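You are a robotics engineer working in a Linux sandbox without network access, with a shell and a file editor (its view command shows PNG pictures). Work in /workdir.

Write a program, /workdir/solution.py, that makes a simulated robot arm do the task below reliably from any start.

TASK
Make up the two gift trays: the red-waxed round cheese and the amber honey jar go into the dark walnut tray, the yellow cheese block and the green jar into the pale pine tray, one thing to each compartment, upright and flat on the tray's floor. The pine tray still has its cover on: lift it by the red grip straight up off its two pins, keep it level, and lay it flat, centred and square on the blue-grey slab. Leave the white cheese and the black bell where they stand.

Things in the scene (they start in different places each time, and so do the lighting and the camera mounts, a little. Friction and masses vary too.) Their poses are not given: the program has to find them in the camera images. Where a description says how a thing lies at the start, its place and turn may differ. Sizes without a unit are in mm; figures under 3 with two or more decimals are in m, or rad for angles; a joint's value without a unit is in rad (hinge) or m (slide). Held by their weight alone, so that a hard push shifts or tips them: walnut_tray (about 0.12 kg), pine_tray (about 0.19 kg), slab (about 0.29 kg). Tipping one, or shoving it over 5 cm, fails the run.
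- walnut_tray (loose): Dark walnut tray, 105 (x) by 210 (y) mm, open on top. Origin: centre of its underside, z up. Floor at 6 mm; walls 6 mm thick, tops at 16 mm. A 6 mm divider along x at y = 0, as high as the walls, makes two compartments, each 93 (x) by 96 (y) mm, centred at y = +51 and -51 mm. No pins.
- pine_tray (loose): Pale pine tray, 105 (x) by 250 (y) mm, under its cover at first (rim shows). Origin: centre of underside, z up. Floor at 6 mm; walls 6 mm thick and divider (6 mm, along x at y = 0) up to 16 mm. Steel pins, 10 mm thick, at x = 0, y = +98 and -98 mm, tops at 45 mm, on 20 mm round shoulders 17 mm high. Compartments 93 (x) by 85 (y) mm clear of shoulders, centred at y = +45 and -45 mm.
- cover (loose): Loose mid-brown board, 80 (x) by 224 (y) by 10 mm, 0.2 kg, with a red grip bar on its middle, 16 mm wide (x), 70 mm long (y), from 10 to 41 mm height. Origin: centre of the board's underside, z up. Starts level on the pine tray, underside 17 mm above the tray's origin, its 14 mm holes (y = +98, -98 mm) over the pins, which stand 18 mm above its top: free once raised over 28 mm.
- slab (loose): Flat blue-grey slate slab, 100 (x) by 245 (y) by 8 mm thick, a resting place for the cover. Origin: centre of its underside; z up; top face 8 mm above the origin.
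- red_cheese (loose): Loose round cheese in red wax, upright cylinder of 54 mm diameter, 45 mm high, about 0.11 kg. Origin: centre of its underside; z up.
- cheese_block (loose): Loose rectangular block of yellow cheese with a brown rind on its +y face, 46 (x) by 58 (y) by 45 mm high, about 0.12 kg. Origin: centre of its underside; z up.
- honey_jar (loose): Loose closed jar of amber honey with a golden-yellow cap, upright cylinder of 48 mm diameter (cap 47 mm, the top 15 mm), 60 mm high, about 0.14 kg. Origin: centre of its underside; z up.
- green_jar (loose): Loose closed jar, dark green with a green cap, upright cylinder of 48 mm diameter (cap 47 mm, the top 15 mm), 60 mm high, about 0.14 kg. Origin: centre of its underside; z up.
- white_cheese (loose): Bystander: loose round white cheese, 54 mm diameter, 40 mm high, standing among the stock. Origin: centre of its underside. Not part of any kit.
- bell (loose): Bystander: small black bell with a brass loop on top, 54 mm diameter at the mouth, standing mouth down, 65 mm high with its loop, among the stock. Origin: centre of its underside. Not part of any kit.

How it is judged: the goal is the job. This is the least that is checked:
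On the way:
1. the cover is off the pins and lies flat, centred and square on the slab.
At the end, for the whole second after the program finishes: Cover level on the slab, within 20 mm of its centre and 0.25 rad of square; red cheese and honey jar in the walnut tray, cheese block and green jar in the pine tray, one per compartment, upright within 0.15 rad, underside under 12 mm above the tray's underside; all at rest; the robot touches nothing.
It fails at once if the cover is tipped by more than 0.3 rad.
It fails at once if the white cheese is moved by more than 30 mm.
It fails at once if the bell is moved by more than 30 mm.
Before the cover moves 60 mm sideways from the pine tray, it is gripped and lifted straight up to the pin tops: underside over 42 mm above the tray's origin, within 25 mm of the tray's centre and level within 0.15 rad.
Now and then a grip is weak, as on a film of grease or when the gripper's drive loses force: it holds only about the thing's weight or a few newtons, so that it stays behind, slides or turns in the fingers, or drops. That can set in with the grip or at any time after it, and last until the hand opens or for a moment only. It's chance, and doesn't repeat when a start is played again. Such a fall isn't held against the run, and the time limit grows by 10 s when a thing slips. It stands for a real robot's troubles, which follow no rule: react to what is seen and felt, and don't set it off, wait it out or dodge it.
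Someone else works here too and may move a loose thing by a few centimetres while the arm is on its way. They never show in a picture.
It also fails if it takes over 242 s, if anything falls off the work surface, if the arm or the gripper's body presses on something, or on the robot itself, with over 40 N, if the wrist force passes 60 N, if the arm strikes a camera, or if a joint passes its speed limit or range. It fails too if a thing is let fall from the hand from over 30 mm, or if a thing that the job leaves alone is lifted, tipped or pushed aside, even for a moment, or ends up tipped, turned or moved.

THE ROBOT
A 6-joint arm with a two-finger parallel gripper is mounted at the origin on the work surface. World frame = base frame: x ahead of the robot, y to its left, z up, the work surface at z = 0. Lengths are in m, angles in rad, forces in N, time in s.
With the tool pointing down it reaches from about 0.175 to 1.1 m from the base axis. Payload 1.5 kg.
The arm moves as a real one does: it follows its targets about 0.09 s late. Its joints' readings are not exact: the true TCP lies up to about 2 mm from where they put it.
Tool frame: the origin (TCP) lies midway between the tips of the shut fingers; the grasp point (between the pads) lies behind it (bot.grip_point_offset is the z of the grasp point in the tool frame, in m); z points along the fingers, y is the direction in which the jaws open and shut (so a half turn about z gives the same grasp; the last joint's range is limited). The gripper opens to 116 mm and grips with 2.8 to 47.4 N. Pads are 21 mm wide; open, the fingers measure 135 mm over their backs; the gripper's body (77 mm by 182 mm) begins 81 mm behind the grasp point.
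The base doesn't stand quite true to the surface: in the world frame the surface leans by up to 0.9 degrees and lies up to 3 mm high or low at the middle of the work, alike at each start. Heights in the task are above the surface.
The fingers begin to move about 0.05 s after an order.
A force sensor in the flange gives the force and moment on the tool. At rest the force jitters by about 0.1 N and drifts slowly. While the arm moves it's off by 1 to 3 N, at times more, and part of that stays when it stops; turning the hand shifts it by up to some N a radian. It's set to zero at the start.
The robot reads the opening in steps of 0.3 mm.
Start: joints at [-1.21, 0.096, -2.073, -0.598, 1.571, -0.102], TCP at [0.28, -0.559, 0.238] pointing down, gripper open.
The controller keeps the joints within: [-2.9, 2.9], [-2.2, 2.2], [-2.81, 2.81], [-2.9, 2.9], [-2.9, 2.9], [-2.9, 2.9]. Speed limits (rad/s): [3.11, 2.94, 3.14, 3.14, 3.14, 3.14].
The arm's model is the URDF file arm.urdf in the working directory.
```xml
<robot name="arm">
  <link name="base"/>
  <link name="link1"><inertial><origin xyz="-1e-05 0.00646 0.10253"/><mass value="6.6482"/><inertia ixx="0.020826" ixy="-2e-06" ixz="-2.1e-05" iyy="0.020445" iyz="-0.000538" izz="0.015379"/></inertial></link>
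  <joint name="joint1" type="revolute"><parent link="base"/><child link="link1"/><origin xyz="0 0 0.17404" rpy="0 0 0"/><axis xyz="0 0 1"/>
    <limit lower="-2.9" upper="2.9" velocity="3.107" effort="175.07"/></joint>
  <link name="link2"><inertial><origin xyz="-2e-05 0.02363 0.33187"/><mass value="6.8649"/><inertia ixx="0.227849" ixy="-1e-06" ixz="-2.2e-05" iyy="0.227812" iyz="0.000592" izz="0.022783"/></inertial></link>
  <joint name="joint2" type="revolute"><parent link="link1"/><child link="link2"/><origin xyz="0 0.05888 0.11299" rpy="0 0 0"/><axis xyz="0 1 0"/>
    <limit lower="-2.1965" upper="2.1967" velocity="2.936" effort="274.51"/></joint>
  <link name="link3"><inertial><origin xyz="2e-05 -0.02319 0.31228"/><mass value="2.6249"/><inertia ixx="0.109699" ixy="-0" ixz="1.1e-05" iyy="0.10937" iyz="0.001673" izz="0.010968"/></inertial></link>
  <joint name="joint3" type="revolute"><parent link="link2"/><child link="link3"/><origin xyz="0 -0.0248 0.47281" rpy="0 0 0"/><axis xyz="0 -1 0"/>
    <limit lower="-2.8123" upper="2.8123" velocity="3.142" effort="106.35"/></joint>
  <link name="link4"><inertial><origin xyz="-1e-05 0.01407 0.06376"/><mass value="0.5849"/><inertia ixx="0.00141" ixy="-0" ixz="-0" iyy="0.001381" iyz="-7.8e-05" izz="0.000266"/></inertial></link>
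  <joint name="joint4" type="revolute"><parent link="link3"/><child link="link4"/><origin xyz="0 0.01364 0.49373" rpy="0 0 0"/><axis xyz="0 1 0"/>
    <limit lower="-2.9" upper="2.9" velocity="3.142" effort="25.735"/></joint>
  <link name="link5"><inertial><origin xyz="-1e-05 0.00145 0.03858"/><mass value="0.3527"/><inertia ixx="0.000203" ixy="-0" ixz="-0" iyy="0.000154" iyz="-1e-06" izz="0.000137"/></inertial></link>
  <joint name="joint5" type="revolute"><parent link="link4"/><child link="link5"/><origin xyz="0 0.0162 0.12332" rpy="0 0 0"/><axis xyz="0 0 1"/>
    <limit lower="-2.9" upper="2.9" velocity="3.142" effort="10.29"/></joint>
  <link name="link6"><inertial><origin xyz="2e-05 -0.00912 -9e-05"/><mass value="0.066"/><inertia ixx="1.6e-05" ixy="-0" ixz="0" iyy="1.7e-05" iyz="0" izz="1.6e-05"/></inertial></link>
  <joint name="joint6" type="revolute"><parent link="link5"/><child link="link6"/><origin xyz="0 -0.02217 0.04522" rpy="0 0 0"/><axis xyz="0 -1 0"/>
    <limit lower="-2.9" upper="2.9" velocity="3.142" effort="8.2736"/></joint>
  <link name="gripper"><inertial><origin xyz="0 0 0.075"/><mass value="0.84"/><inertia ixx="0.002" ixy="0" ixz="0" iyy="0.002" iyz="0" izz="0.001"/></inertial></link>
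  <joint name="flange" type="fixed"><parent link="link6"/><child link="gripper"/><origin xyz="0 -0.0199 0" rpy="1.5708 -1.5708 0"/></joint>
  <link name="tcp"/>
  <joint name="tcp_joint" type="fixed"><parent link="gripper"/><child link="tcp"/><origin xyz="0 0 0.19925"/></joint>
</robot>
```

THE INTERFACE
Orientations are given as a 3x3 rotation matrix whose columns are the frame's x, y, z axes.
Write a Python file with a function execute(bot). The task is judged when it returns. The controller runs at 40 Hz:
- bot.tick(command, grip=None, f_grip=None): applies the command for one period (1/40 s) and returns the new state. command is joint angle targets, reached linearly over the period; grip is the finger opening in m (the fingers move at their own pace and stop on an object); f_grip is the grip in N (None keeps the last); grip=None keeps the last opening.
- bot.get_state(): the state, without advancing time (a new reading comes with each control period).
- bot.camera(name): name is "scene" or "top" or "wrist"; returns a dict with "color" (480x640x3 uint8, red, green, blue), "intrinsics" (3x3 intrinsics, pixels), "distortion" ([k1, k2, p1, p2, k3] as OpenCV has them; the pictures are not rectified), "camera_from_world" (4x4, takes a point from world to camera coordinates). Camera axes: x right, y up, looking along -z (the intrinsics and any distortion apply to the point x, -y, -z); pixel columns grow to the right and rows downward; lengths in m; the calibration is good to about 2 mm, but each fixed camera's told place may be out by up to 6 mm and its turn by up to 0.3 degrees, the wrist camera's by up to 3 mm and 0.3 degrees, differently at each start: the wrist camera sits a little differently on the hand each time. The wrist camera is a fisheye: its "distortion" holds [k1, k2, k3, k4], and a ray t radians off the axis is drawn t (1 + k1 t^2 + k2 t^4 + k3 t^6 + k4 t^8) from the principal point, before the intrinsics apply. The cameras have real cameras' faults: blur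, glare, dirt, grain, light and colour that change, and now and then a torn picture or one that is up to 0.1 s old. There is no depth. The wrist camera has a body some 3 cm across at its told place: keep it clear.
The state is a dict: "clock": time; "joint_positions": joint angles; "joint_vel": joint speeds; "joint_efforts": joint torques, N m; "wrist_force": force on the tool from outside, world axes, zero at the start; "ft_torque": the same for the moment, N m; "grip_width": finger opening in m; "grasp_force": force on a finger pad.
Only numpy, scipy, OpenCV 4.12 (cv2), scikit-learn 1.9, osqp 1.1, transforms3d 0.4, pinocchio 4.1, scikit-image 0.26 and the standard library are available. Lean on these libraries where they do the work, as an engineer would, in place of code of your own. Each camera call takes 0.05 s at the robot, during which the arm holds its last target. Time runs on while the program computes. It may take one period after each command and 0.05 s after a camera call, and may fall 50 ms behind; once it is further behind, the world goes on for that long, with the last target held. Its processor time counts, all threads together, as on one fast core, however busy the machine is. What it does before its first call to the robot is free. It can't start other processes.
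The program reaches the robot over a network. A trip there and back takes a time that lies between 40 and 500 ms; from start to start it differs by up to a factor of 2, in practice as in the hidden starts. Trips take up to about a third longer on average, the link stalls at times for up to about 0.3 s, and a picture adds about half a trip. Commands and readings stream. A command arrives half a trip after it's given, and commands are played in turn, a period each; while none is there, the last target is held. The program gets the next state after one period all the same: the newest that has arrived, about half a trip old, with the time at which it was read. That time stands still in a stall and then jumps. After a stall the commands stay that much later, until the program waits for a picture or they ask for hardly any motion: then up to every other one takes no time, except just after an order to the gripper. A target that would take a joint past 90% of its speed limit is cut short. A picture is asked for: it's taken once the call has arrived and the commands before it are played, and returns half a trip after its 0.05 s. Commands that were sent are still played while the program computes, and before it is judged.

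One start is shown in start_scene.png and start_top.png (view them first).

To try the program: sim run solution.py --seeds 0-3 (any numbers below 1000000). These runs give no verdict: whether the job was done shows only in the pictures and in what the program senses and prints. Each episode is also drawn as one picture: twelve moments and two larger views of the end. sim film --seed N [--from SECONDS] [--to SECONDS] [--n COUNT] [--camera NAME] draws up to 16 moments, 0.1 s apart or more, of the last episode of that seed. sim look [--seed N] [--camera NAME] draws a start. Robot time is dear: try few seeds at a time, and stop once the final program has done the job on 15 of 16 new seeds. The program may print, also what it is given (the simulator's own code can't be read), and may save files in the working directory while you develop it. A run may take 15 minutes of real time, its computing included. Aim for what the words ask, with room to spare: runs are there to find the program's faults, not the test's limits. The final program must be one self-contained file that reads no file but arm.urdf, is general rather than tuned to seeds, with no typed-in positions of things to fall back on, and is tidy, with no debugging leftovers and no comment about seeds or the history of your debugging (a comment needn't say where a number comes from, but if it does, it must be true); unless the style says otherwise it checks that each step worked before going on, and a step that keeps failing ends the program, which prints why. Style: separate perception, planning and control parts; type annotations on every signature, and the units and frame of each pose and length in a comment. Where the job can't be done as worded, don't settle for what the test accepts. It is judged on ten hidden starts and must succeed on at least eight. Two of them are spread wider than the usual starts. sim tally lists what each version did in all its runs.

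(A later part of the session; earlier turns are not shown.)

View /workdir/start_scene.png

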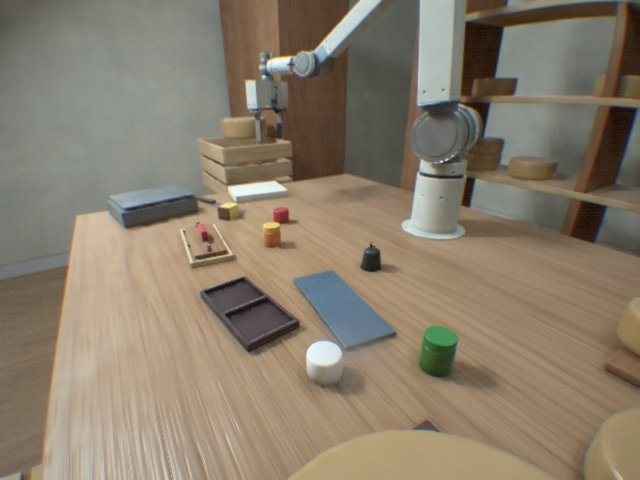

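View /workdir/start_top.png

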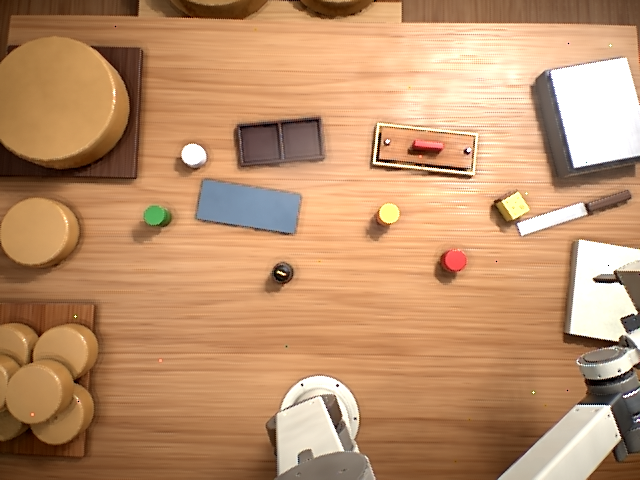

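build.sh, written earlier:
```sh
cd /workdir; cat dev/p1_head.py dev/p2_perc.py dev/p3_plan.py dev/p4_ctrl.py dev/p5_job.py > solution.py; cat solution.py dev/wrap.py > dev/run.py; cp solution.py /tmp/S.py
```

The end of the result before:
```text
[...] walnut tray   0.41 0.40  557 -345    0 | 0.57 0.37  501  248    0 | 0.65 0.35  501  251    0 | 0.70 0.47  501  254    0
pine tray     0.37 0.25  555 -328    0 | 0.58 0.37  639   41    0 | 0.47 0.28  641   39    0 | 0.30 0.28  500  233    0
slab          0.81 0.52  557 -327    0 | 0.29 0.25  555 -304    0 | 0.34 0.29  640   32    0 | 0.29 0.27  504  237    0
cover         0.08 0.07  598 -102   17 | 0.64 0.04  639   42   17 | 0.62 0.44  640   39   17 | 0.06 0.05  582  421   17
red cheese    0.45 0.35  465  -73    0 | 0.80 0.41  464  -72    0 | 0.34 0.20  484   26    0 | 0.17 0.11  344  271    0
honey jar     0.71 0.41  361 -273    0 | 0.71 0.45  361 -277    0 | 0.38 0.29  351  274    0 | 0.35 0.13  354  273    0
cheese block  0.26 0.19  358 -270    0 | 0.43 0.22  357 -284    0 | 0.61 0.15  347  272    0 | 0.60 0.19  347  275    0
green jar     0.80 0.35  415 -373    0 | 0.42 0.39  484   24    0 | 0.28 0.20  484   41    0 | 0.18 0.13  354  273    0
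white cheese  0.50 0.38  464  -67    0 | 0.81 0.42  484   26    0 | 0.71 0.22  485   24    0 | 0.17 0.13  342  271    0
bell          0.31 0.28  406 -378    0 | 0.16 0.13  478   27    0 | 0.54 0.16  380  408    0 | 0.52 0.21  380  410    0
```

```bash
cd /workdir && sed -i 's/GOOD_SCORE = 0.36, 0.48/GOOD_SCORE = 0.36, 0.45/' dev/p2_perc.py && sh dev/build.sh && sim run dev/run.py --seeds 0-1; ls -t dev/rec
```

```text
seed 0: ran (73.73 s, 5.14 s of it while the program computed)
  peaks (forces smoothed over 0.04 s; joint_speed as a share of its limit): {'wrist_N': 10.11, 'joint_speed': 0.6}
  printed:
    rec dev/rec/e839b9.pkl
      27.6 s  cover: slipped as it was lifted
      38.2 s  cover: slipped as it was lifted
      48.5 s  cover: slipped as it was lifted
      59.1 s  cover: slipped as it was lifted
      69.7 s  cover: slipped as it was lifted
      71.4 s  stopped: the cover is not in place after 5 tries
seed 1: ran (146.8 s, 8.84 s of it while the program computed)
  peaks (forces smoothed over 0.04 s; joint_speed as a share of its limit): {'wrist_N': 15.15, 'joint_speed': 0.6}
  printed:
    rec dev/rec/24b284.pkl
      24.5 s  cover: slipped out of the grip
      43.1 s  the slab was not seen; looking again
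      44.7 s  the slab was not seen; looking again
      51.6 s  cover: set down without feeling the support
      53.6 s  the cover is in place
      63.9 s  red cheese: slipped as it was lifted
      73.4 s  red cheese: slipped as it was lifted
      83.0 s  red cheese: slipped as it was lifted
     100.2 s  the red cheese is in place
     109.2 s  cheese block: slipped as it was lifted
     117.8 s  cheese block: slipped as it was lifted
     126.2 s  cheese block: slipped as it was lifted
     134.5 s  cheese block: slipped as it was lifted
     143.1 s  cheese block: slipped as it was lifted
     144.6 s  stopped: the cheese block is not in place after 5 tries
seed 0 drawn, picture: /workdir/pics/film_10_0.png
seed 1 drawn, picture: /workdir/pics/film_10_1.png
2 run
24b284.pkl
24b284.log
e839b9.pkl
e839b9.log
```

```bash
cd /workdir && cat > dev/show.py <<'E'
import sys,pickle,numpy as np,cv2
sys.path[:0]=['dev','/tmp']
import S,viz
R=pickle.load(open(f'dev/rec/{sys.argv[1]}.pkl','rb')); N={t.name:t for t in S.THINGS}; ims=[]
for i in map(int,sys.argv[2:]):
    d=R['views'][i]; v=S.View(d['picture'],d['camera'],d['tool'],d['opening']); img=viz.base(d['picture'],v,1.5); best={}
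    for n,p,s,_ in d['fits']:
        if s>best.get(n,(0.15,))[0]: best[n]=(s,p)
    for n,(s,p) in best.items(): viz.draw(S,img,v,N[n],p,txt=f'{n} {s:.2f}',k=1.5)
    cv2.putText(img,f"{i} t={d['t']:.1f}",(10,20),0,0.7,(255,255,255),2); ims.append(img[:570,80:880])
while len(ims)%2: ims.append(ims[0]*0)
cv2.imwrite('/tmp/m.png',np.vstack([np.hstack(ims[i:i+2]) for i in range(0,len(ims),2)]))
E
sed -n '/view 3 /,/view 9 /p' dev/rec/e839b9.log; echo; sed -n '/view 3 /,/view 27 /p' dev/rec/24b284.log; python3 dev/show.py 24b284 6 7 8 9 15 16
```

View /tmp/m.png

```text
  12.7 view 3 at [566.  -5. 101.] yaw -1.51 w 116.1
         cover         0.69 seen 1.00  569.1   -4.2   17.0  0.07  0.00  0.00
         cover         0.46 seen 1.00  570.6  -24.8   17.0  0.07  0.00  0.00
  16.8 view 4 at [566.  -5. 100.] yaw 1.63 w 116.1
         cover         0.71 seen 1.00  568.6   -8.2   17.0  0.07  0.00  0.00
         cover         0.43 seen 1.00  567.3   13.8   17.0  0.07  0.00  0.00
  18.1 view 5 at [570.  -8. 101.] yaw 1.64 w 42.2
         cover         0.71 seen 0.80  568.9   -5.8   17.0  0.07  0.00  0.00
         cover         0.47 seen 0.70  570.1  -22.3   17.0  0.07  0.00  0.00
         red cheese    0.68 seen 1.00  446.6   10.6    0.0  0.00  0.00  0.00
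  18.1 pick cover open 42 clr 40.0
  21.1 view 6 at [568.  -6.  36.] yaw 1.64 w 16.0
         cover         0.62 seen 0.54  568.6   -5.7   18.5  0.07 -0.00  0.00
  22.7 view 7 at [569.  -6.  55.] yaw 1.64 w 16.0
         cover         0.62 seen 0.52  568.8   -4.8   35.4  0.07  0.04  0.00
         cover         0.64 seen 0.56  568.7   -4.3   32.6  0.07  0.06  0.00
         cover         0.47 seen 0.57  568.4   -2.1   20.6  0.07  0.15  0.01
  22.7 check slide 5.0 swing 0.058 F 28.0 shift [ 2.   0.4 -0. ]
  26.7 touch False at [569.  -6.] contact-nominal 12.5 end -5.0 F 1.5
  27.6 ## cover: slipped as it was lifted
  28.4 view 8 at [569.  -6. 101.] yaw 1.64 w 41.9
         cover         0.71 seen 0.81  568.9   -5.7   17.0  0.07  0.00  0.00
         cover         0.46 seen 0.69  570.0  -22.8   17.0  0.07  0.00  0.00
         red cheese    0.68 seen 1.00  446.6   10.6    0.0  0.00  0.00  0.00
  28.4 pick cover open 42 clr 40.0
  31.7 view 9 at [569.  -6.  36.] yaw 1.64 w 16.0

  12.2 view 3 at [506. 240. 100.] yaw 1.55 w 116.1
         cover         0.72 seen 0.98  505.8  236.7   17.0 -0.03  0.00  0.00
         cover         0.51 seen 0.86  505.3  219.8   17.0 -0.03  0.00  0.00
  16.2 view 4 at [507. 241. 100.] yaw -1.60 w 116.1
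         cover         0.71 seen 1.00  511.7  238.8   17.0 -0.03  0.00  0.00
         cover         0.52 seen 0.86  512.4  259.4   17.0 -0.03  0.00  0.00
  17.4 view 5 at [512. 239. 100.] yaw -1.60 w 42.2
         cover         0.71 seen 0.83  508.8  237.8   17.0 -0.03  0.00  0.00
         cover         0.47 seen 0.72  509.4  256.8   17.0 -0.03  0.00  0.00
         pine tray     0.60 seen 0.74  509.0  238.2    0.0 -0.03  0.00  0.00
  17.4 pick cover open 42 clr 40.0
  20.1 view 6 at [509. 238.  36.] yaw -1.60 w 16.0
         cover         0.66 seen 0.53  508.4  238.0   18.0 -0.03 -0.00  0.00
  21.5 view 7 at [509. 238.  55.] yaw -1.60 w 16.0
         cover         0.64 seen 0.51  509.3  238.4   35.8 -0.03 -0.01 -0.00
         cover         0.63 seen 0.55  509.4  238.0   32.5 -0.03 -0.06 -0.00
         cover         0.41 seen 0.56  507.2  234.6   15.3 -0.03 -0.04 -0.00
  21.5 check slide 1.7 swing 0.016 F 28.0 shift [ 1.1  2.9 -0. ]
  22.8 view 8 at [508. 238.  58.] yaw -1.60 w 0.6
  22.8 check NONE F 1.1 shift [ 1.1  2.9 -0. ]
  24.5 ## cover: slipped out of the grip
  25.6 view 9 at [510. 237. 201.] yaw -1.60 w 116.1
         cover         0.75 seen 1.00  508.4  237.8   17.0 -0.03  0.00  0.00
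         cover         0.49 seen 1.00  508.8  255.8   17.0 -0.02  0.00  0.00
         cover         0.06 seen 1.00  673.8   98.4   17.0  0.06  0.00  0.00
         cover         0.45 seen 1.00  507.7  217.7   17.0 -0.03  0.00  0.00
  27.3 view 10 at [508. 238. 119.] yaw -1.13 w 116.1
  31.2 view 11 at [508. 238. 120.] yaw 2.01 w 116.1
         cover         0.75 seen 1.00  508.2  237.0   17.0 -0.02  0.00  0.00
         cover         0.49 seen 0.95  507.6  220.4   17.0 -0.03  0.00  0.00
         white cheese  0.62 seen 1.00  381.0  301.4    0.0  0.00  0.00  0.00
         pine tray     0.62 seen 1.00  509.0  236.4    0.0 -0.03  0.00  0.00
         cover         0.73 seen 1.00  508.3  237.4   17.0 -0.03  0.00  0.00
         cover         0.73 seen 1.00  508.3  237.4   17.2 -0.02 -0.01  0.00
         cover         0.73 seen 1.00  508.3  237.4   17.2 -0.02 -0.01  0.00
  31.2 pick cover open 42 clr 40.0
  35.6 view 12 at [508. 237.  35.] yaw 1.55 w 16.0
         cover         0.63 seen 0.52  507.2  236.9   22.4 -0.03 -0.00  0.00
  37.0 view 13 at [508. 237.  55.] yaw 1.55 w 16.0
         cover         0.59 seen 0.51  508.9  236.8   47.3 -0.03 -0.01 -0.00
         cover         0.59 seen 0.55  508.1  238.0   36.4 -0.03  0.00 -0.00
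         cover         0.43 seen 0.56  508.4  240.5   24.8 -0.03  0.12 -0.00
  37.0 check slide 0.0 swing 0.011 F 23.8 shift [ 1.1  2.9 -0. ]
  42.6 view 14 at [ 730. -325.   85.] yaw 1.58 w 16.0
         cover         0.57 seen 0.51  729.4 -324.3   66.4  0.01  0.00  0.00
         cover         0.59 seen 0.55  729.4 -324.5   66.8  0.01 -0.00 -0.00
         cover         0.42 seen 0.56  728.6 -322.7   55.3  0.01  0.15  0.00
  42.6 check slide 5.6 swing 0.002 F 23.8 shift [ 1.1  2.9 -0. ]
         slab          0.78 seen 0.34  621.7 -330.3    0.0  0.00  0.00  0.00
         slab          0.56 seen 0.31  622.1 -349.5    0.0  0.00  0.00  0.00
  42.6 ## the slab was not seen; looking again
  44.2 view 15 at [ 730. -326.   70.] yaw 1.58 w 16.0
         cover         0.59 seen 0.51  729.8 -326.1   52.6  0.01  0.03 -0.00
         cover         0.60 seen 0.54  730.0 -325.5   52.0  0.01 -0.01 -0.00
         cover         0.44 seen 0.56  729.3 -324.0   40.0  0.01  0.14  0.00
  44.2 check slide 5.1 swing 0.005 F 23.8 shift [ 1.1  2.9 -0. ]
         slab          0.78 seen 0.34  622.0 -330.4    0.0  0.01  0.00  0.00
         slab          0.55 seen 0.30  622.3 -359.3    0.0  0.00  0.00  0.00
  44.2 ## the slab was not seen; looking again
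  45.3 view 16 at [ 729. -325.   69.] yaw 1.58 w 16.0
         cover         0.59 seen 0.51  729.0 -325.5   51.0  0.01  0.02  0.00
         cover         0.61 seen 0.55  729.0 -325.4   50.6  0.01  0.02  0.00
         cover         0.36 seen 0.56  730.1 -322.8   39.1  0.01 -0.01  0.00
  45.3 check slide 5.5 swing 0.021 F 23.8 shift [ 1.1  2.9 -0. ]
         slab          0.78 seen 0.33  622.0 -330.4    0.0  0.01  0.00  0.00
         slab          0.38 seen 0.42  621.2 -311.4    0.0  0.02  0.00  0.00
  47.6 view 17 at [ 620. -311.   72.] yaw 1.60 w 16.0
         cover         0.56 seen 0.52  620.6 -309.9   55.1  0.02 -0.01  0.00
         cover         0.63 seen 0.55  620.5 -309.8   54.1  0.02 -0.00  0.00
         cover         0.46 seen 0.56  620.3 -308.2   42.2  0.02  0.14  0.00
  47.6 check slide 5.1 swing 0.001 F 23.8 shift [ 1.1  2.9 -0. ]
  51.6 touch False at [ 621. -311.] contact-nominal 14.6 end -5.1 F 1.4
  51.6 ## cover: set down without feeling the support
  53.2 view 18 at [ 621. -311.  101.] yaw 1.60 w 41.9
         cover         0.75 seen 0.80  620.1 -311.2    8.0  0.03  0.00  0.00
         cover         0.15 seen 0.96  665.6 -247.5    8.0  0.01  0.00  0.00
         slab          0.49 seen 0.73  622.4 -315.3    0.0  0.02  0.00  0.00
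         slab          0.56 seen 0.74  622.3 -319.9    0.0  0.01  0.00  0.00
         slab          0.35 seen 0.86  621.2 -242.3    0.0  0.00  0.00  0.00
  53.2 ## the cover is in place
  55.5 view 19 at [ 497. -467.  100.] yaw 1.57 w 80.1
         red cheese    0.68 seen 1.00  499.1 -471.1    0.0  0.00  0.00  0.00
         red cheese    0.07 seen 0.74  514.6 -521.1    0.0  0.00  0.00  0.00
         slab          0.63 seen 0.90  622.0 -316.2    0.0  0.01  0.00  0.00
         cover         0.76 seen 0.90  620.2 -311.2    8.0  0.03  0.00  0.00
  55.5 pick red cheese open 80 clr 32.3
  58.5 view 20 at [ 499. -471.   19.] yaw 1.57 w 52.7
         red cheese    0.63 seen 0.54  497.8 -474.9   -7.6  0.00  0.00  0.00
  59.9 view 21 at [ 499. -471.   39.] yaw 1.57 w 52.4
         red cheese    0.68 seen 0.52  499.4 -478.7    6.4 -0.00 -0.00 -0.00
         red cheese    0.66 seen 0.60  499.5 -478.4    6.4 -0.00 -0.00 -0.00
         red cheese    0.46 seen 0.67  497.5 -479.4   -5.1 -0.00 -0.00 -0.00
  59.9 check slide 5.6 swing 0.000 F 28.0 shift [ 1.1  2.9 -0. ]
  63.3 touch True at [ 499. -471.] contact-nominal -5.3 end -5.0 F 4.3
  63.9 ## red cheese: slipped as it was lifted
  65.0 view 22 at [ 499. -472.  100.] yaw 1.57 w 80.1
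         red cheese    0.68 seen 1.00  498.3 -471.6    0.0  0.00  0.00  0.00
         red cheese    0.06 seen 0.80  515.0 -517.5    0.0  0.00  0.00  0.00
         slab          0.66 seen 0.85  622.0 -314.5    0.0  0.01  0.00  0.00
         cover         0.76 seen 0.88  620.2 -311.2    8.0  0.03  0.00  0.00
  65.0 pick red cheese open 80 clr 34.5
  67.8 view 23 at [ 498. -471.   19.] yaw 1.57 w 52.4
         red cheese    0.63 seen 0.53  497.2 -476.3   -7.8 -0.00  0.00  0.00
  69.2 view 24 at [ 499. -472.   39.] yaw 1.57 w 52.4
         red cheese    0.68 seen 0.53  497.9 -479.8    7.0 -0.00 -0.00 -0.00
         red cheese    0.66 seen 0.58  496.3 -479.4    7.1 -0.00 -0.00 -0.00
         red cheese    0.45 seen 0.67  497.1 -481.3   -4.8 -0.00 -0.00 -0.00
  69.2 check slide 5.2 swing 0.000 F 28.0 shift [ 1.1  2.9 -0. ]
  72.8 touch False at [ 498. -472.] contact-nominal 10.4 end -5.0 F 0.5
  73.4 ## red cheese: slipped as it was lifted
  74.5 view 25 at [ 498. -472.  101.] yaw 1.57 w 80.1
         red cheese    0.67 seen 1.00  497.6 -473.2    0.0  0.00  0.00  0.00
         red cheese    0.06 seen 0.78  516.2 -519.3    0.0  0.00  0.00  0.00
         slab          0.68 seen 0.84  621.7 -310.5    0.0  0.01  0.00  0.00
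         cover         0.75 seen 0.88  620.0 -310.7    8.0  0.03  0.00  0.00
  74.5 pick red cheese open 80 clr 38.8
  77.4 view 26 at [ 497. -473.   19.] yaw 1.57 w 52.4
         red cheese    0.62 seen 0.53  495.6 -477.1   -7.5 -0.00  0.00  0.00
  78.8 view 27 at [ 498. -474.   39.] yaw 1.57 w 52.4
```

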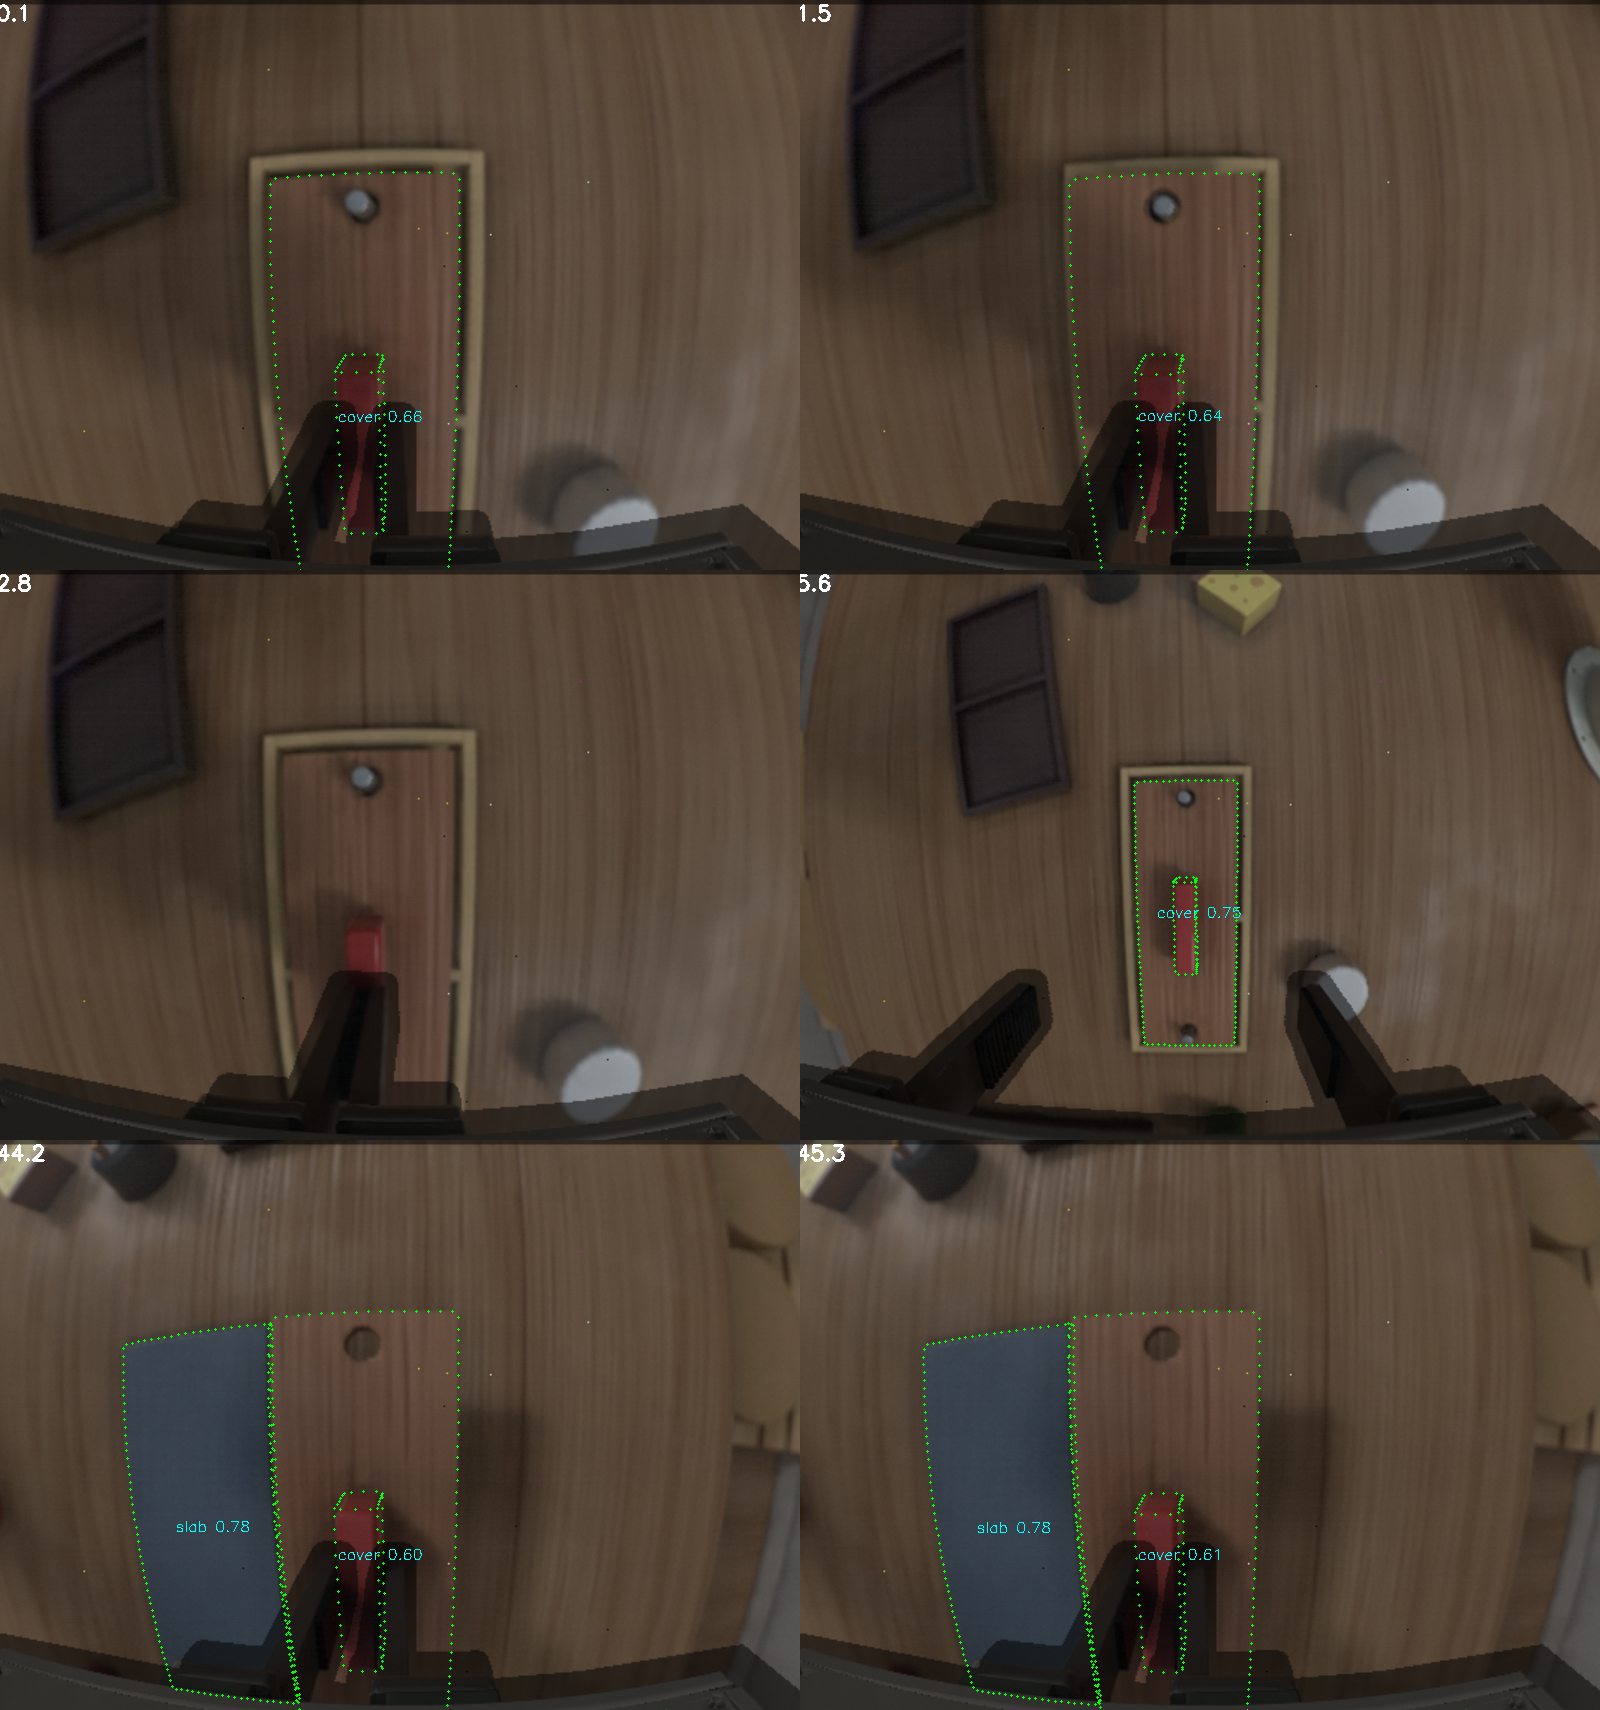

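```bash
cd /workdir && python3 -c "
import pickle,numpy as np
np.set_printoptions(precision=4,suppress=True,linewidth=200)
T=np.array(pickle.load(open('dev/rec/24b284.pkl','rb'))['ticks'])
print(T[(T[:,0]>19)&(T[:,0]<23.5)][::3,:6])"; sed -n '/pick cheese block/,$p' dev/rec/24b284.log | head -24; grep -n "view 3[0-6]" dev/rec/24b284.log; python3 dev/show.py 24b284 18 20 31 32 34 35
```

View /tmp/m.png

```text
[[19.0333  0.0419  0.     -2.1625 -0.6551  0.1799]
 [19.1     0.0419  0.     -1.6237 -0.1994 -0.3776]
 [19.1833  0.0419  0.     -2.2381 -0.821  -0.1456]
 [19.25    0.0419  0.     -1.1959 -0.864   0.1935]
 [19.3417  0.0419  0.     -1.4069 -0.4858 -0.3495]
 [19.4083  0.0391  0.     -1.1312 -0.5658  0.0408]
 [19.4833  0.0308  0.     -1.2143 -0.9588 -0.1661]
 [19.5583  0.0216  0.     -1.3554 -0.7866 -0.087 ]
 [19.6167  0.016  27.9826 -1.3019 -0.7051  0.5028]
 [19.7167  0.016  27.9797 -1.4627 -0.5598 -0.0925]
 [19.7917  0.016  27.9803 -1.3545 -0.6296 -0.386 ]
 [19.8583  0.016  27.9805 -1.2391 -0.6523 -0.0948]
 [19.9333  0.016  27.9792 -1.4123 -0.6937 -0.0088]
 [20.0167  0.016  27.981  -1.3652 -0.6498 -0.0805]
 [20.0917  0.016  27.9804 -1.1621 -0.6223 -0.2761]
 [20.6083  0.016  27.9806 -1.4351 -0.6508 -0.2384]
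 [20.6917  0.016  27.9807 -1.361  -0.8416 -0.2602]
 [20.7667  0.016  27.9805 -1.2271 -0.7471  0.0021]
 [20.8333  0.016  27.9805 -1.3841 -0.9395 -0.1584]
 [20.925   0.016  27.9806 -1.2777 -0.7578 -0.0727]
 [20.9833  0.016  27.9812 -1.5149 -0.822  -1.9711]
 [21.075   0.016  27.9847 -1.8358 -1.2109 -1.6383]
 [21.1417  0.016  27.9809 -1.7302 -0.5926 -2.7689]
 [21.225   0.016  27.9815 -2.0218 -0.8553 -2.5415]
 [21.3     0.016  27.9811 -1.5498 -0.3072 -1.5133]
 [21.3667  0.016  27.9811 -1.6228 -0.7722 -1.4655]
 [21.45    0.016  27.9805 -1.7562 -0.6218 -1.3749]
 [22.2     0.0154 12.2283 -1.7497 -1.0468  1.3897]
 [22.275   0.0151 12.2326 -1.4701 -0.7579  0.8831]
 [22.3333  0.0151 12.2334 -1.7062 -0.575   0.8256]
 [22.425   0.0154 12.2323 -1.0949 -0.5878  0.9239]
 [22.5     0.0154 12.2318 -1.2773 -0.5266  1.2268]
 [22.5667  0.0154 12.233  -1.2338 -0.4658  0.6771]
 [22.65    0.0157 12.2366 -1.1436 -0.6455  1.7126]
 [22.725   0.0157 12.2229 -0.7083 -0.4756 -0.5326]
 [23.2833  0.0006  1.1156 -2.0458 -0.1023  2.3243]
 [23.3583  0.0006  1.116  -1.8221 -0.0217  2.23  ]
 [23.425   0.0006  1.1159 -1.8962 -0.2426  2.377 ]]
 102.0 pick cheese block open 72 clr 63.0
 105.0 view 34 at [460. -46.  20.] yaw 2.40 w 45.9
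         cheese block  0.52 seen 0.71  459.9  -46.2   -1.0  0.83 -0.00 -0.00
 106.3 view 35 at [461. -46.  39.] yaw 2.40 w 45.9
         cheese block  0.51 seen 0.71  460.7  -46.5   18.6  0.83 -0.00 -0.00
         cheese block  0.55 seen 0.73  463.4  -49.2    4.0  0.83 -0.00 -0.00
         cheese block  0.52 seen 0.76  463.4  -49.4    1.4  0.83 -0.00 -0.00
 106.3 check slide 14.4 swing 0.000 F 28.0 shift [ 1.1  2.9 -0. ]
 108.6 touch False at [460. -45.] contact-nominal 4.5 end -5.2 F 1.0
 109.2 ## cheese block: slipped as it was lifted
 110.3 view 36 at [460. -45. 100.] yaw 2.40 w 72.1
         cheese block  0.58 seen 1.00  453.3  -45.0    0.0  0.84  0.00  0.00
         cheese block  0.34 seen 1.00  459.8  -50.6    0.0  0.85  0.00  0.00
 110.3 pick cheese block open 72 clr 68.8
 113.4 view 37 at [453. -45.  20.] yaw 2.42 w 45.9
         cheese block  0.51 seen 0.71  454.6  -46.5    0.6  0.84  0.00  0.00
 114.8 view 38 at [455. -46.  40.] yaw 2.42 w 45.9
         cheese block  0.51 seen 0.72  457.2  -47.1   20.3  0.84 -0.00 -0.00
         cheese block  0.56 seen 0.73  459.4  -50.4    6.5  0.84 -0.00 -0.00
         cheese block  0.48 seen 0.76  459.6  -50.2    3.5  0.84 -0.00 -0.00
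 114.8 check slide 14.0 swing 0.000 F 28.0 shift [ 1.1  2.9 -0. ]
 117.2 touch False at [453. -45.] contact-nominal 5.7 end -5.0 F 0.9
 117.8 ## cheese block: slipped as it was lifted
 118.8 view 39 at [453. -45. 100.] yaw 2.41 w 72.1
178:  88.3 view 30 at [ 497. -474.   39.] yaw 1.57 w 52.4
183:  93.6 view 31 at [662.  78.  69.] yaw 1.71 w 52.4
194:  99.7 view 32 at [663.  75. 101.] yaw 1.71 w 80.1
201: 102.0 view 33 at [457. -42. 100.] yaw 2.41 w 72.1
205: 105.0 view 34 at [460. -46.  20.] yaw 2.40 w 45.9
207: 106.3 view 35 at [461. -46.  39.] yaw 2.40 w 45.9
214: 110.3 view 36 at [460. -45. 100.] yaw 2.40 w 72.1
```

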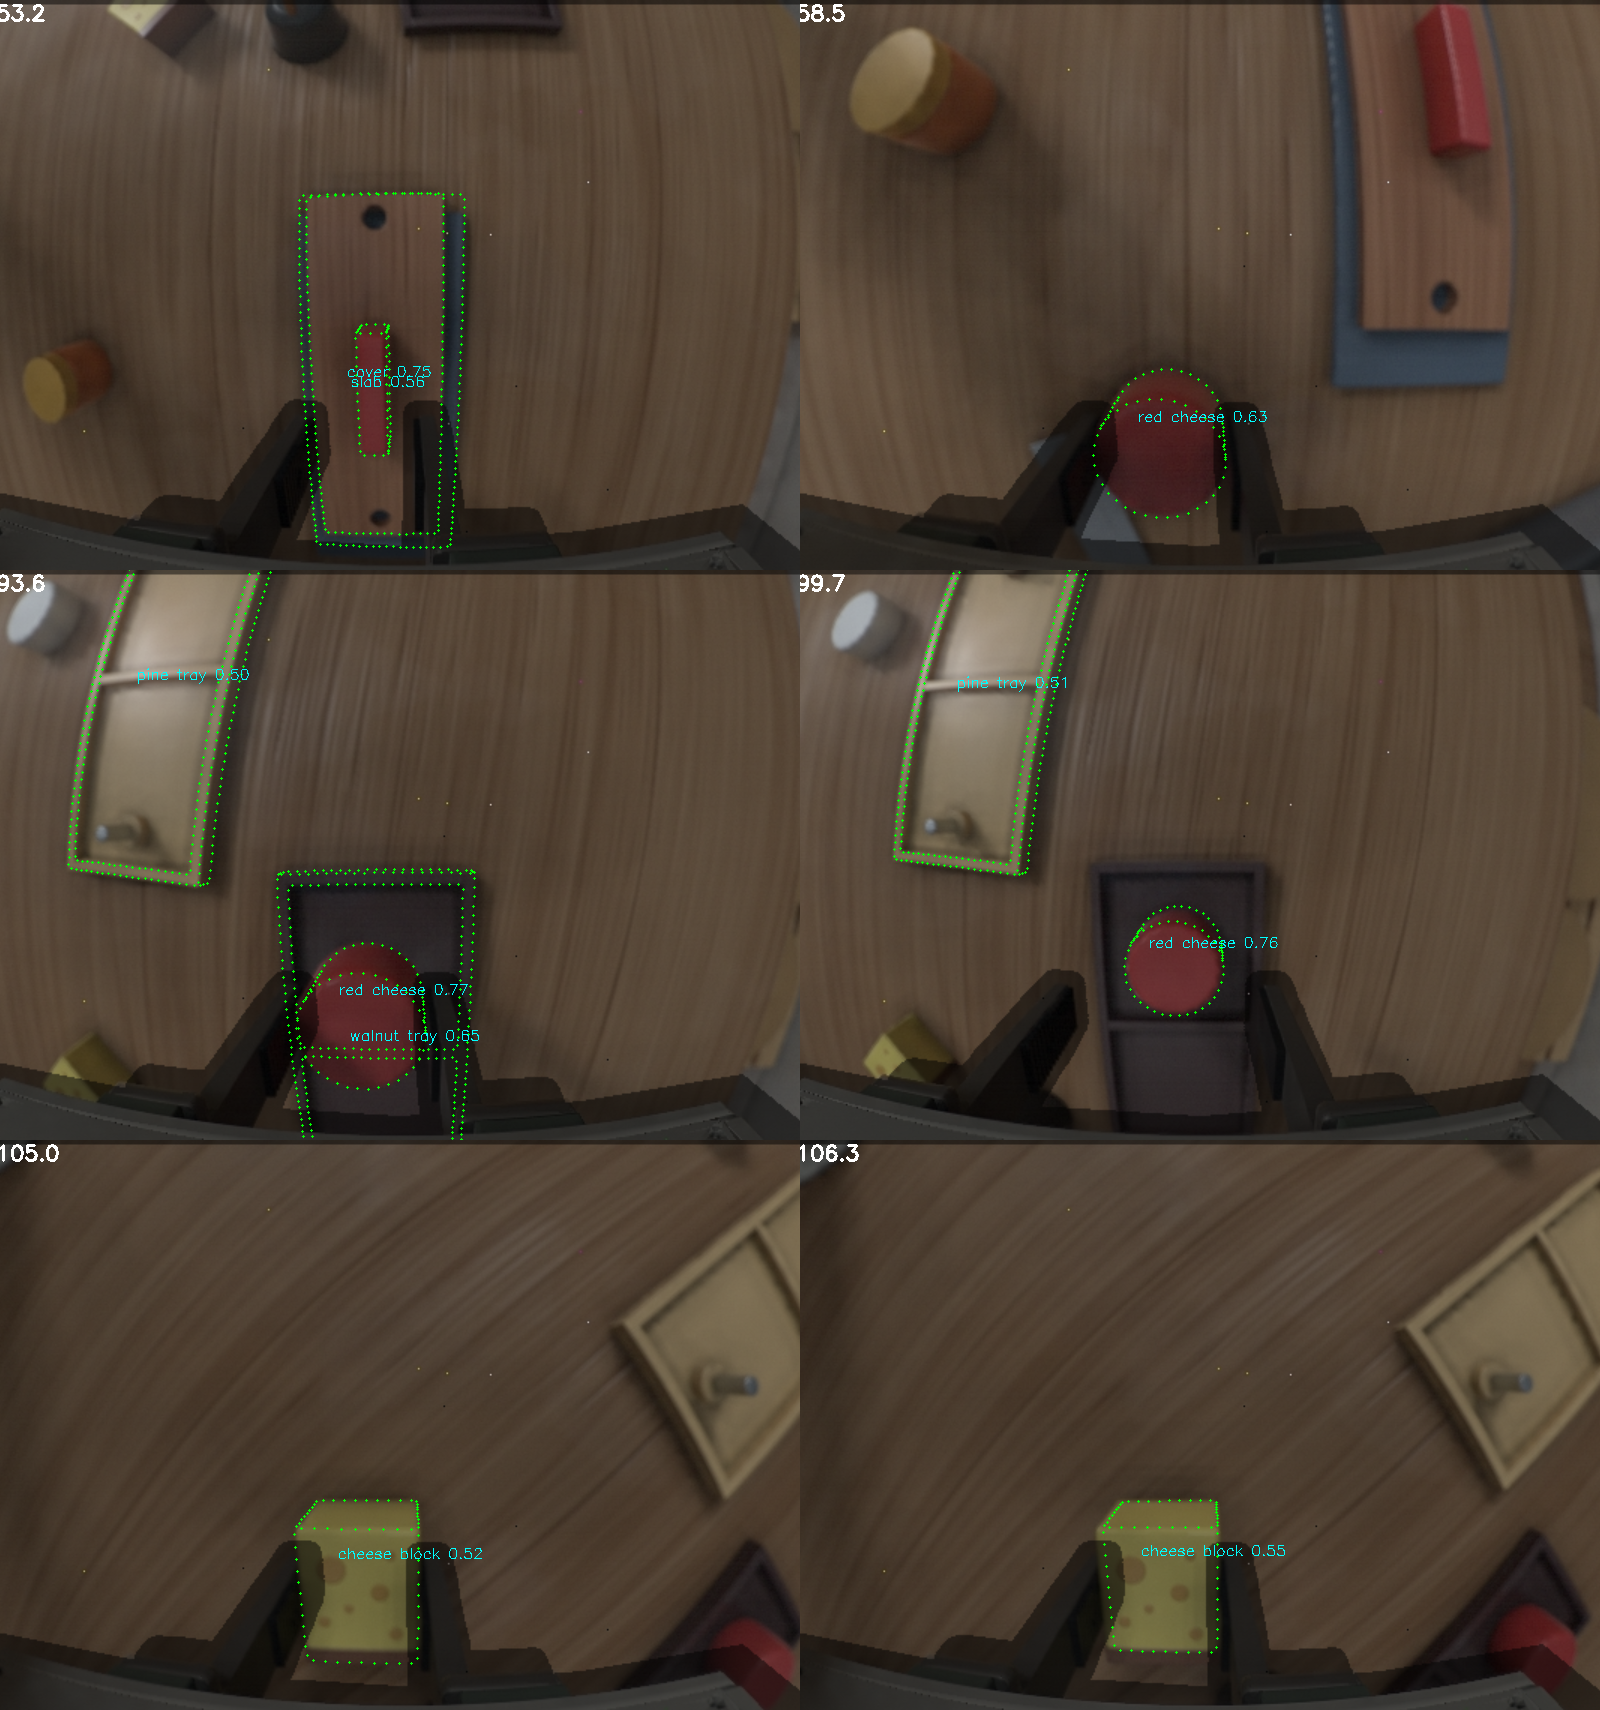

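```bash
cd /workdir && python3 dev/show.py 24b284 33 36 39 42; sed -n '/view 33/,/view 34/p;/view 39/,/view 40/p' dev/rec/24b284.log
```

View /tmp/m.png

```text
 102.0 view 33 at [457. -42. 100.] yaw 2.41 w 72.1
         cheese block  0.60 seen 1.00  459.8  -45.5    0.0  0.83  0.00  0.00
         cheese block  0.25 seen 1.00  474.1  -58.5    0.0  0.85  0.00  0.00
 102.0 pick cheese block open 72 clr 63.0
 105.0 view 34 at [460. -46.  20.] yaw 2.40 w 45.9
 118.8 view 39 at [453. -45. 100.] yaw 2.41 w 72.1
         cheese block  0.60 seen 1.00  449.9  -43.2    0.0  0.84  0.00  0.00
         cheese block  0.28 seen 1.00  456.7  -50.0    0.0  0.87  0.00  0.00
 118.8 pick cheese block open 72 clr 72.5
 121.7 view 40 at [450. -43.  20.] yaw 2.41 w 45.9
```

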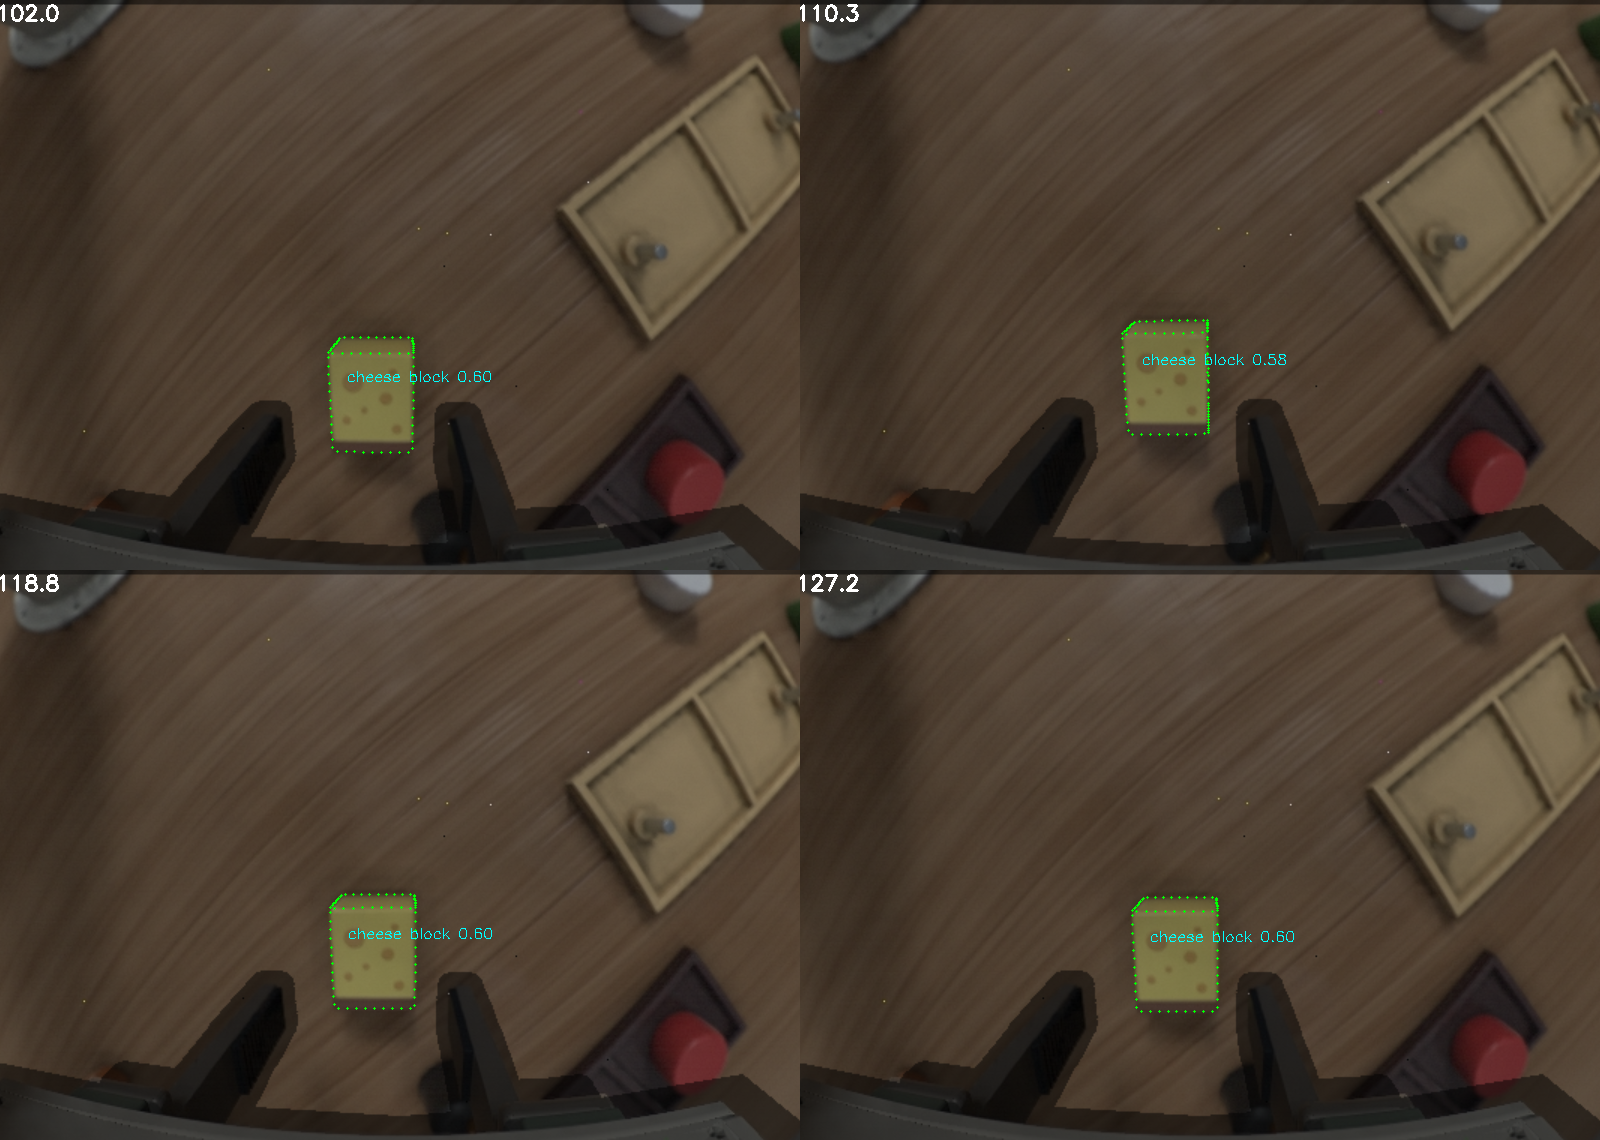

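```bash
cd /workdir && cat > dev/ed.py <<'E'
def sub(fn,*pairs):
    s=open(fn).read()
    for a,b in zip(pairs[::2],pairs[1::2]):
        assert s.count(a)==1,(fn,s.count(a),a)
        s=s.replace(a,b)
    open(fn,'w').write(s)
def between(fn,a,b,new):
    s=open(fn).read(); i=s.index(a); j=s.index(b,i) if b else len(s)
    open(fn,'w').write(s[:i]+new+s[j:])
H,P,L,C,J=('dev/'+n+'.py' for n in ('p1_head','p2_perc','p3_plan','p4_ctrl','p5_job'))
E
PYTHONPATH=dev python3 - <<'E'
from ed import *
sub(H,"from dataclasses import dataclass, field, replace","from copy import copy\nfrom dataclasses import dataclass, replace")
sub(P,'''    def hide(self, solid: Prism, frame: Frame) -> None:
        """Leave out of all matching the pixels that a solid covers."""''','''    def hide(self, solid: Prism, frame: Frame, margin: int = 6) -> None:
        """Leave out of all matching the pixels that a solid covers, and `margin` more round it."""''',
'''True, 0, 13)
''','''True, 0, 2 * margin)

    def without(self, poses: dict[Thing, Pose]) -> View:
        """This view with some things left out."""
        view = copy(self)
        view.clear = self.clear.copy()
        for thing, pose in poses.items():
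            for solid in thing.solids:
                view.hide(solid, frame_of(pose), 2)
        return view
''',
"key=lambda match: -match.score)","key=lambda match: -match.score * match.seen ** 0.3)",
"if seen < 0.25:","if seen < 0.2:")
between(P,"    freedom = [np.r_[0.004 * view.tool","class Scene",'''    freedom = [make_pose(z=0.007)]
    if thing is COVER:
        freedom.append(pivot_freedom(expected, view.tool[:3, 3], 0.15 * view.tool[:3, 1]))
    return max((refine([view], thing, expected - make_pose(z=slide), np.array(freedom))
                for slide in (0.0, 0.012, 0.024)), key=lambda match: match.score)


''')
between(P,"    def track(self",None,'''    def track(self, view: View, thing: Thing, reach: float = 0.07, least: float = FAIR_SCORE,
              least_seen: float = 0.25) -> bool:
        """Find a thing within `reach` of its last place and note where it is now."""
        guess = self.poses[thing] * [1, 1, 0, 1, 0, 0]
        guess[2] = self.rest_height(thing, guess)
        if thing is SLAB and self.rest_height(COVER, self.poses[COVER]) == SLAB.size[2]:
            view = view.without({COVER: self.poses[COVER]})
        turn = 0.4 if thing in STATIONS else np.pi / 2
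        matches = search(view, thing, guess, reach, turn, 2 if reach < 0.1 else 4)
        match = next((match for match in matches if not self.is_taken(thing, match.pose)), None)
        if match is None:
            return False
        rise = self.rest_height(thing, match.pose) - match.pose[2]
        if rise:
            match = refine([view], thing, match.pose + make_pose(z=rise), level_freedom(thing))
        if match.score < least or match.seen < least_seen:
            return False
        self.poses[thing] = match.pose
        return True

    def track_nearby(self, view: View, skip: Sequence[Thing]) -> None:
        """Keep up with the things round the hand, in case one has been moved."""
        for thing, pose in reversed(self.poses.items()):
            near = np.linalg.norm(pose[:2] - view.tool[:2, 3]) < 0.12 + thing.size[1] / 2
            if near and thing not in skip and Matcher(view, thing, pose).seen > 0.7:
                self.track(view, thing, least=GOOD_SCORE, least_seen=0.6)


''')
sub(P,"reversed(self.poses.items())","self.poses.items()")
sub(J,"if self.scene.track(view, COVER) is None:","if not self.scene.track(view, COVER):",
"if scene.track(view, station_of(thing)) is None:","if not scene.track(view, station_of(thing)):",
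"np.diag([0.006, 0.006, 0.007, 0, 0, 0])","np.diag([0.006, 0.006, 0.010, 0, 0, 0])",
"0.11 * tool_frame","0.125 * tool_frame",
'''                self.scene.track_nearby(view, [thing])
                grasp''','''                if self.scene.is_on_station(thing):
                    self.scene.track(view, station_of(thing))
                self.scene.track_nearby(view, [thing, station_of(thing)][:1 + self.scene.is_on_station(thing)])
                grasp''',
'''            self.scene.track(view, station)
            pending += [thing for thing in (COVER, *KITS) if station_of(thing) is station
                        and not (self.scene.track(view, thing) and is_in_place(self.scene, thing))]
''','''            seen = {thing: self.scene.track(view, thing)
                    for thing in (COVER, *KITS) if station_of(thing) is station}
            self.scene.track(view, station)
            pending += [thing for thing in seen
                        if not (seen[thing] and is_in_place(self.scene, thing))]
''')
sub(J,'''                if self.scene.is_on_station(thing):
                    self.scene.track(view, station_of(thing))
                self.scene.track_nearby(view, [thing, station_of(thing)][:1 + self.scene.is_on_station(thing)])
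''','''                self.scene.track_nearby(view, [thing])
''')
between(P,"            near = np.linalg.norm(pose[:2] - view",None,'''            distance = np.linalg.norm(pose[:2] - view.tool[:2, 3])
            if thing in skip or distance > 0.12 + thing.size[1] / 2:
                continue
            if thing in STATIONS and distance < 0.08:
                self.track(view, thing)
            elif Matcher(view, thing, pose).seen > 0.7:
                self.track(view, thing, least=GOOD_SCORE, least_seen=0.6)


''')
E
sh dev/build.sh && sim run dev/run.py --seeds 0-3
```

```text
seed 0: ran (157.63 s, 9.16 s of it while the program computed)
  peaks (forces smoothed over 0.04 s; joint_speed as a share of its limit): {'wrist_N': 23.84, 'joint_speed': 0.6}
  printed:
    rec dev/rec/e839b9.pkl
      27.1 s  cover: slipped as it was lifted
      37.9 s  cover: slipped as it was lifted
      48.6 s  cover: slipped as it was lifted
      59.5 s  cover: slipped as it was lifted
      78.7 s  the cover is in place
      96.1 s  the cheese block is in place
     114.7 s  the red cheese is in place
     130.5 s  the green jar is in place
     148.2 s  the honey jar is in place
     155.3 s  both trays are made up
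seed 1: ran (108.98 s, 7.71 s of it while the program computed)
  peaks (forces smoothed over 0.04 s; joint_speed as a share of its limit): {'wrist_N': 24.47, 'joint_speed': 0.6}
  printed:
    rec dev/rec/24b284.pkl
      34.8 s  the cover is in place
      52.5 s  the red cheese is in place
      67.4 s  the cheese block is in place
      82.1 s  the green jar is in place
      99.7 s  the honey jar is in place
     106.8 s  both trays are made up
seed 2: ran (127.91 s, 7.11 s of it while the program computed)
  peaks (forces smoothed over 0.04 s; joint_speed as a share of its limit): {'wrist_N': 22.42, 'joint_speed': 0.6}; upsets: ['slab was moved 19 mm at 27.3 s']
  printed:
    rec dev/rec/fb8ddb.pkl
      37.5 s  the cover is in place
      54.7 s  the green jar is in place
      74.2 s  the red cheese is in place
      91.8 s  the cheese block is in place
     102.1 s  honey jar: slipped as it was lifted
     118.1 s  the honey jar is in place
     125.5 s  both trays are made up
seed 3: ran (58.69 s, 9.68 s of it while the program computed)
  peaks (forces smoothed over 0.04 s; joint_speed as a share of its limit): {'wrist_N': 13.6, 'joint_speed': 0.6}; upsets: ['slab was moved 25 mm at 4.3 s']
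  printed:
    rec dev/rec/24674e.pkl
      48.5 s  the cover is in place
      56.6 s  stopped: the hand cannot reach [ 0.332  0.077  0.085 -1.711]
seed 0 drawn, picture: /workdir/pics/film_14_0.png
seed 1 drawn, picture: /workdir/pics/film_14_1.png
seed 2 drawn, picture: /workdir/pics/film_14_2.png
seed 3 drawn, picture: /workdir/pics/film_14_3.png
4 run
```

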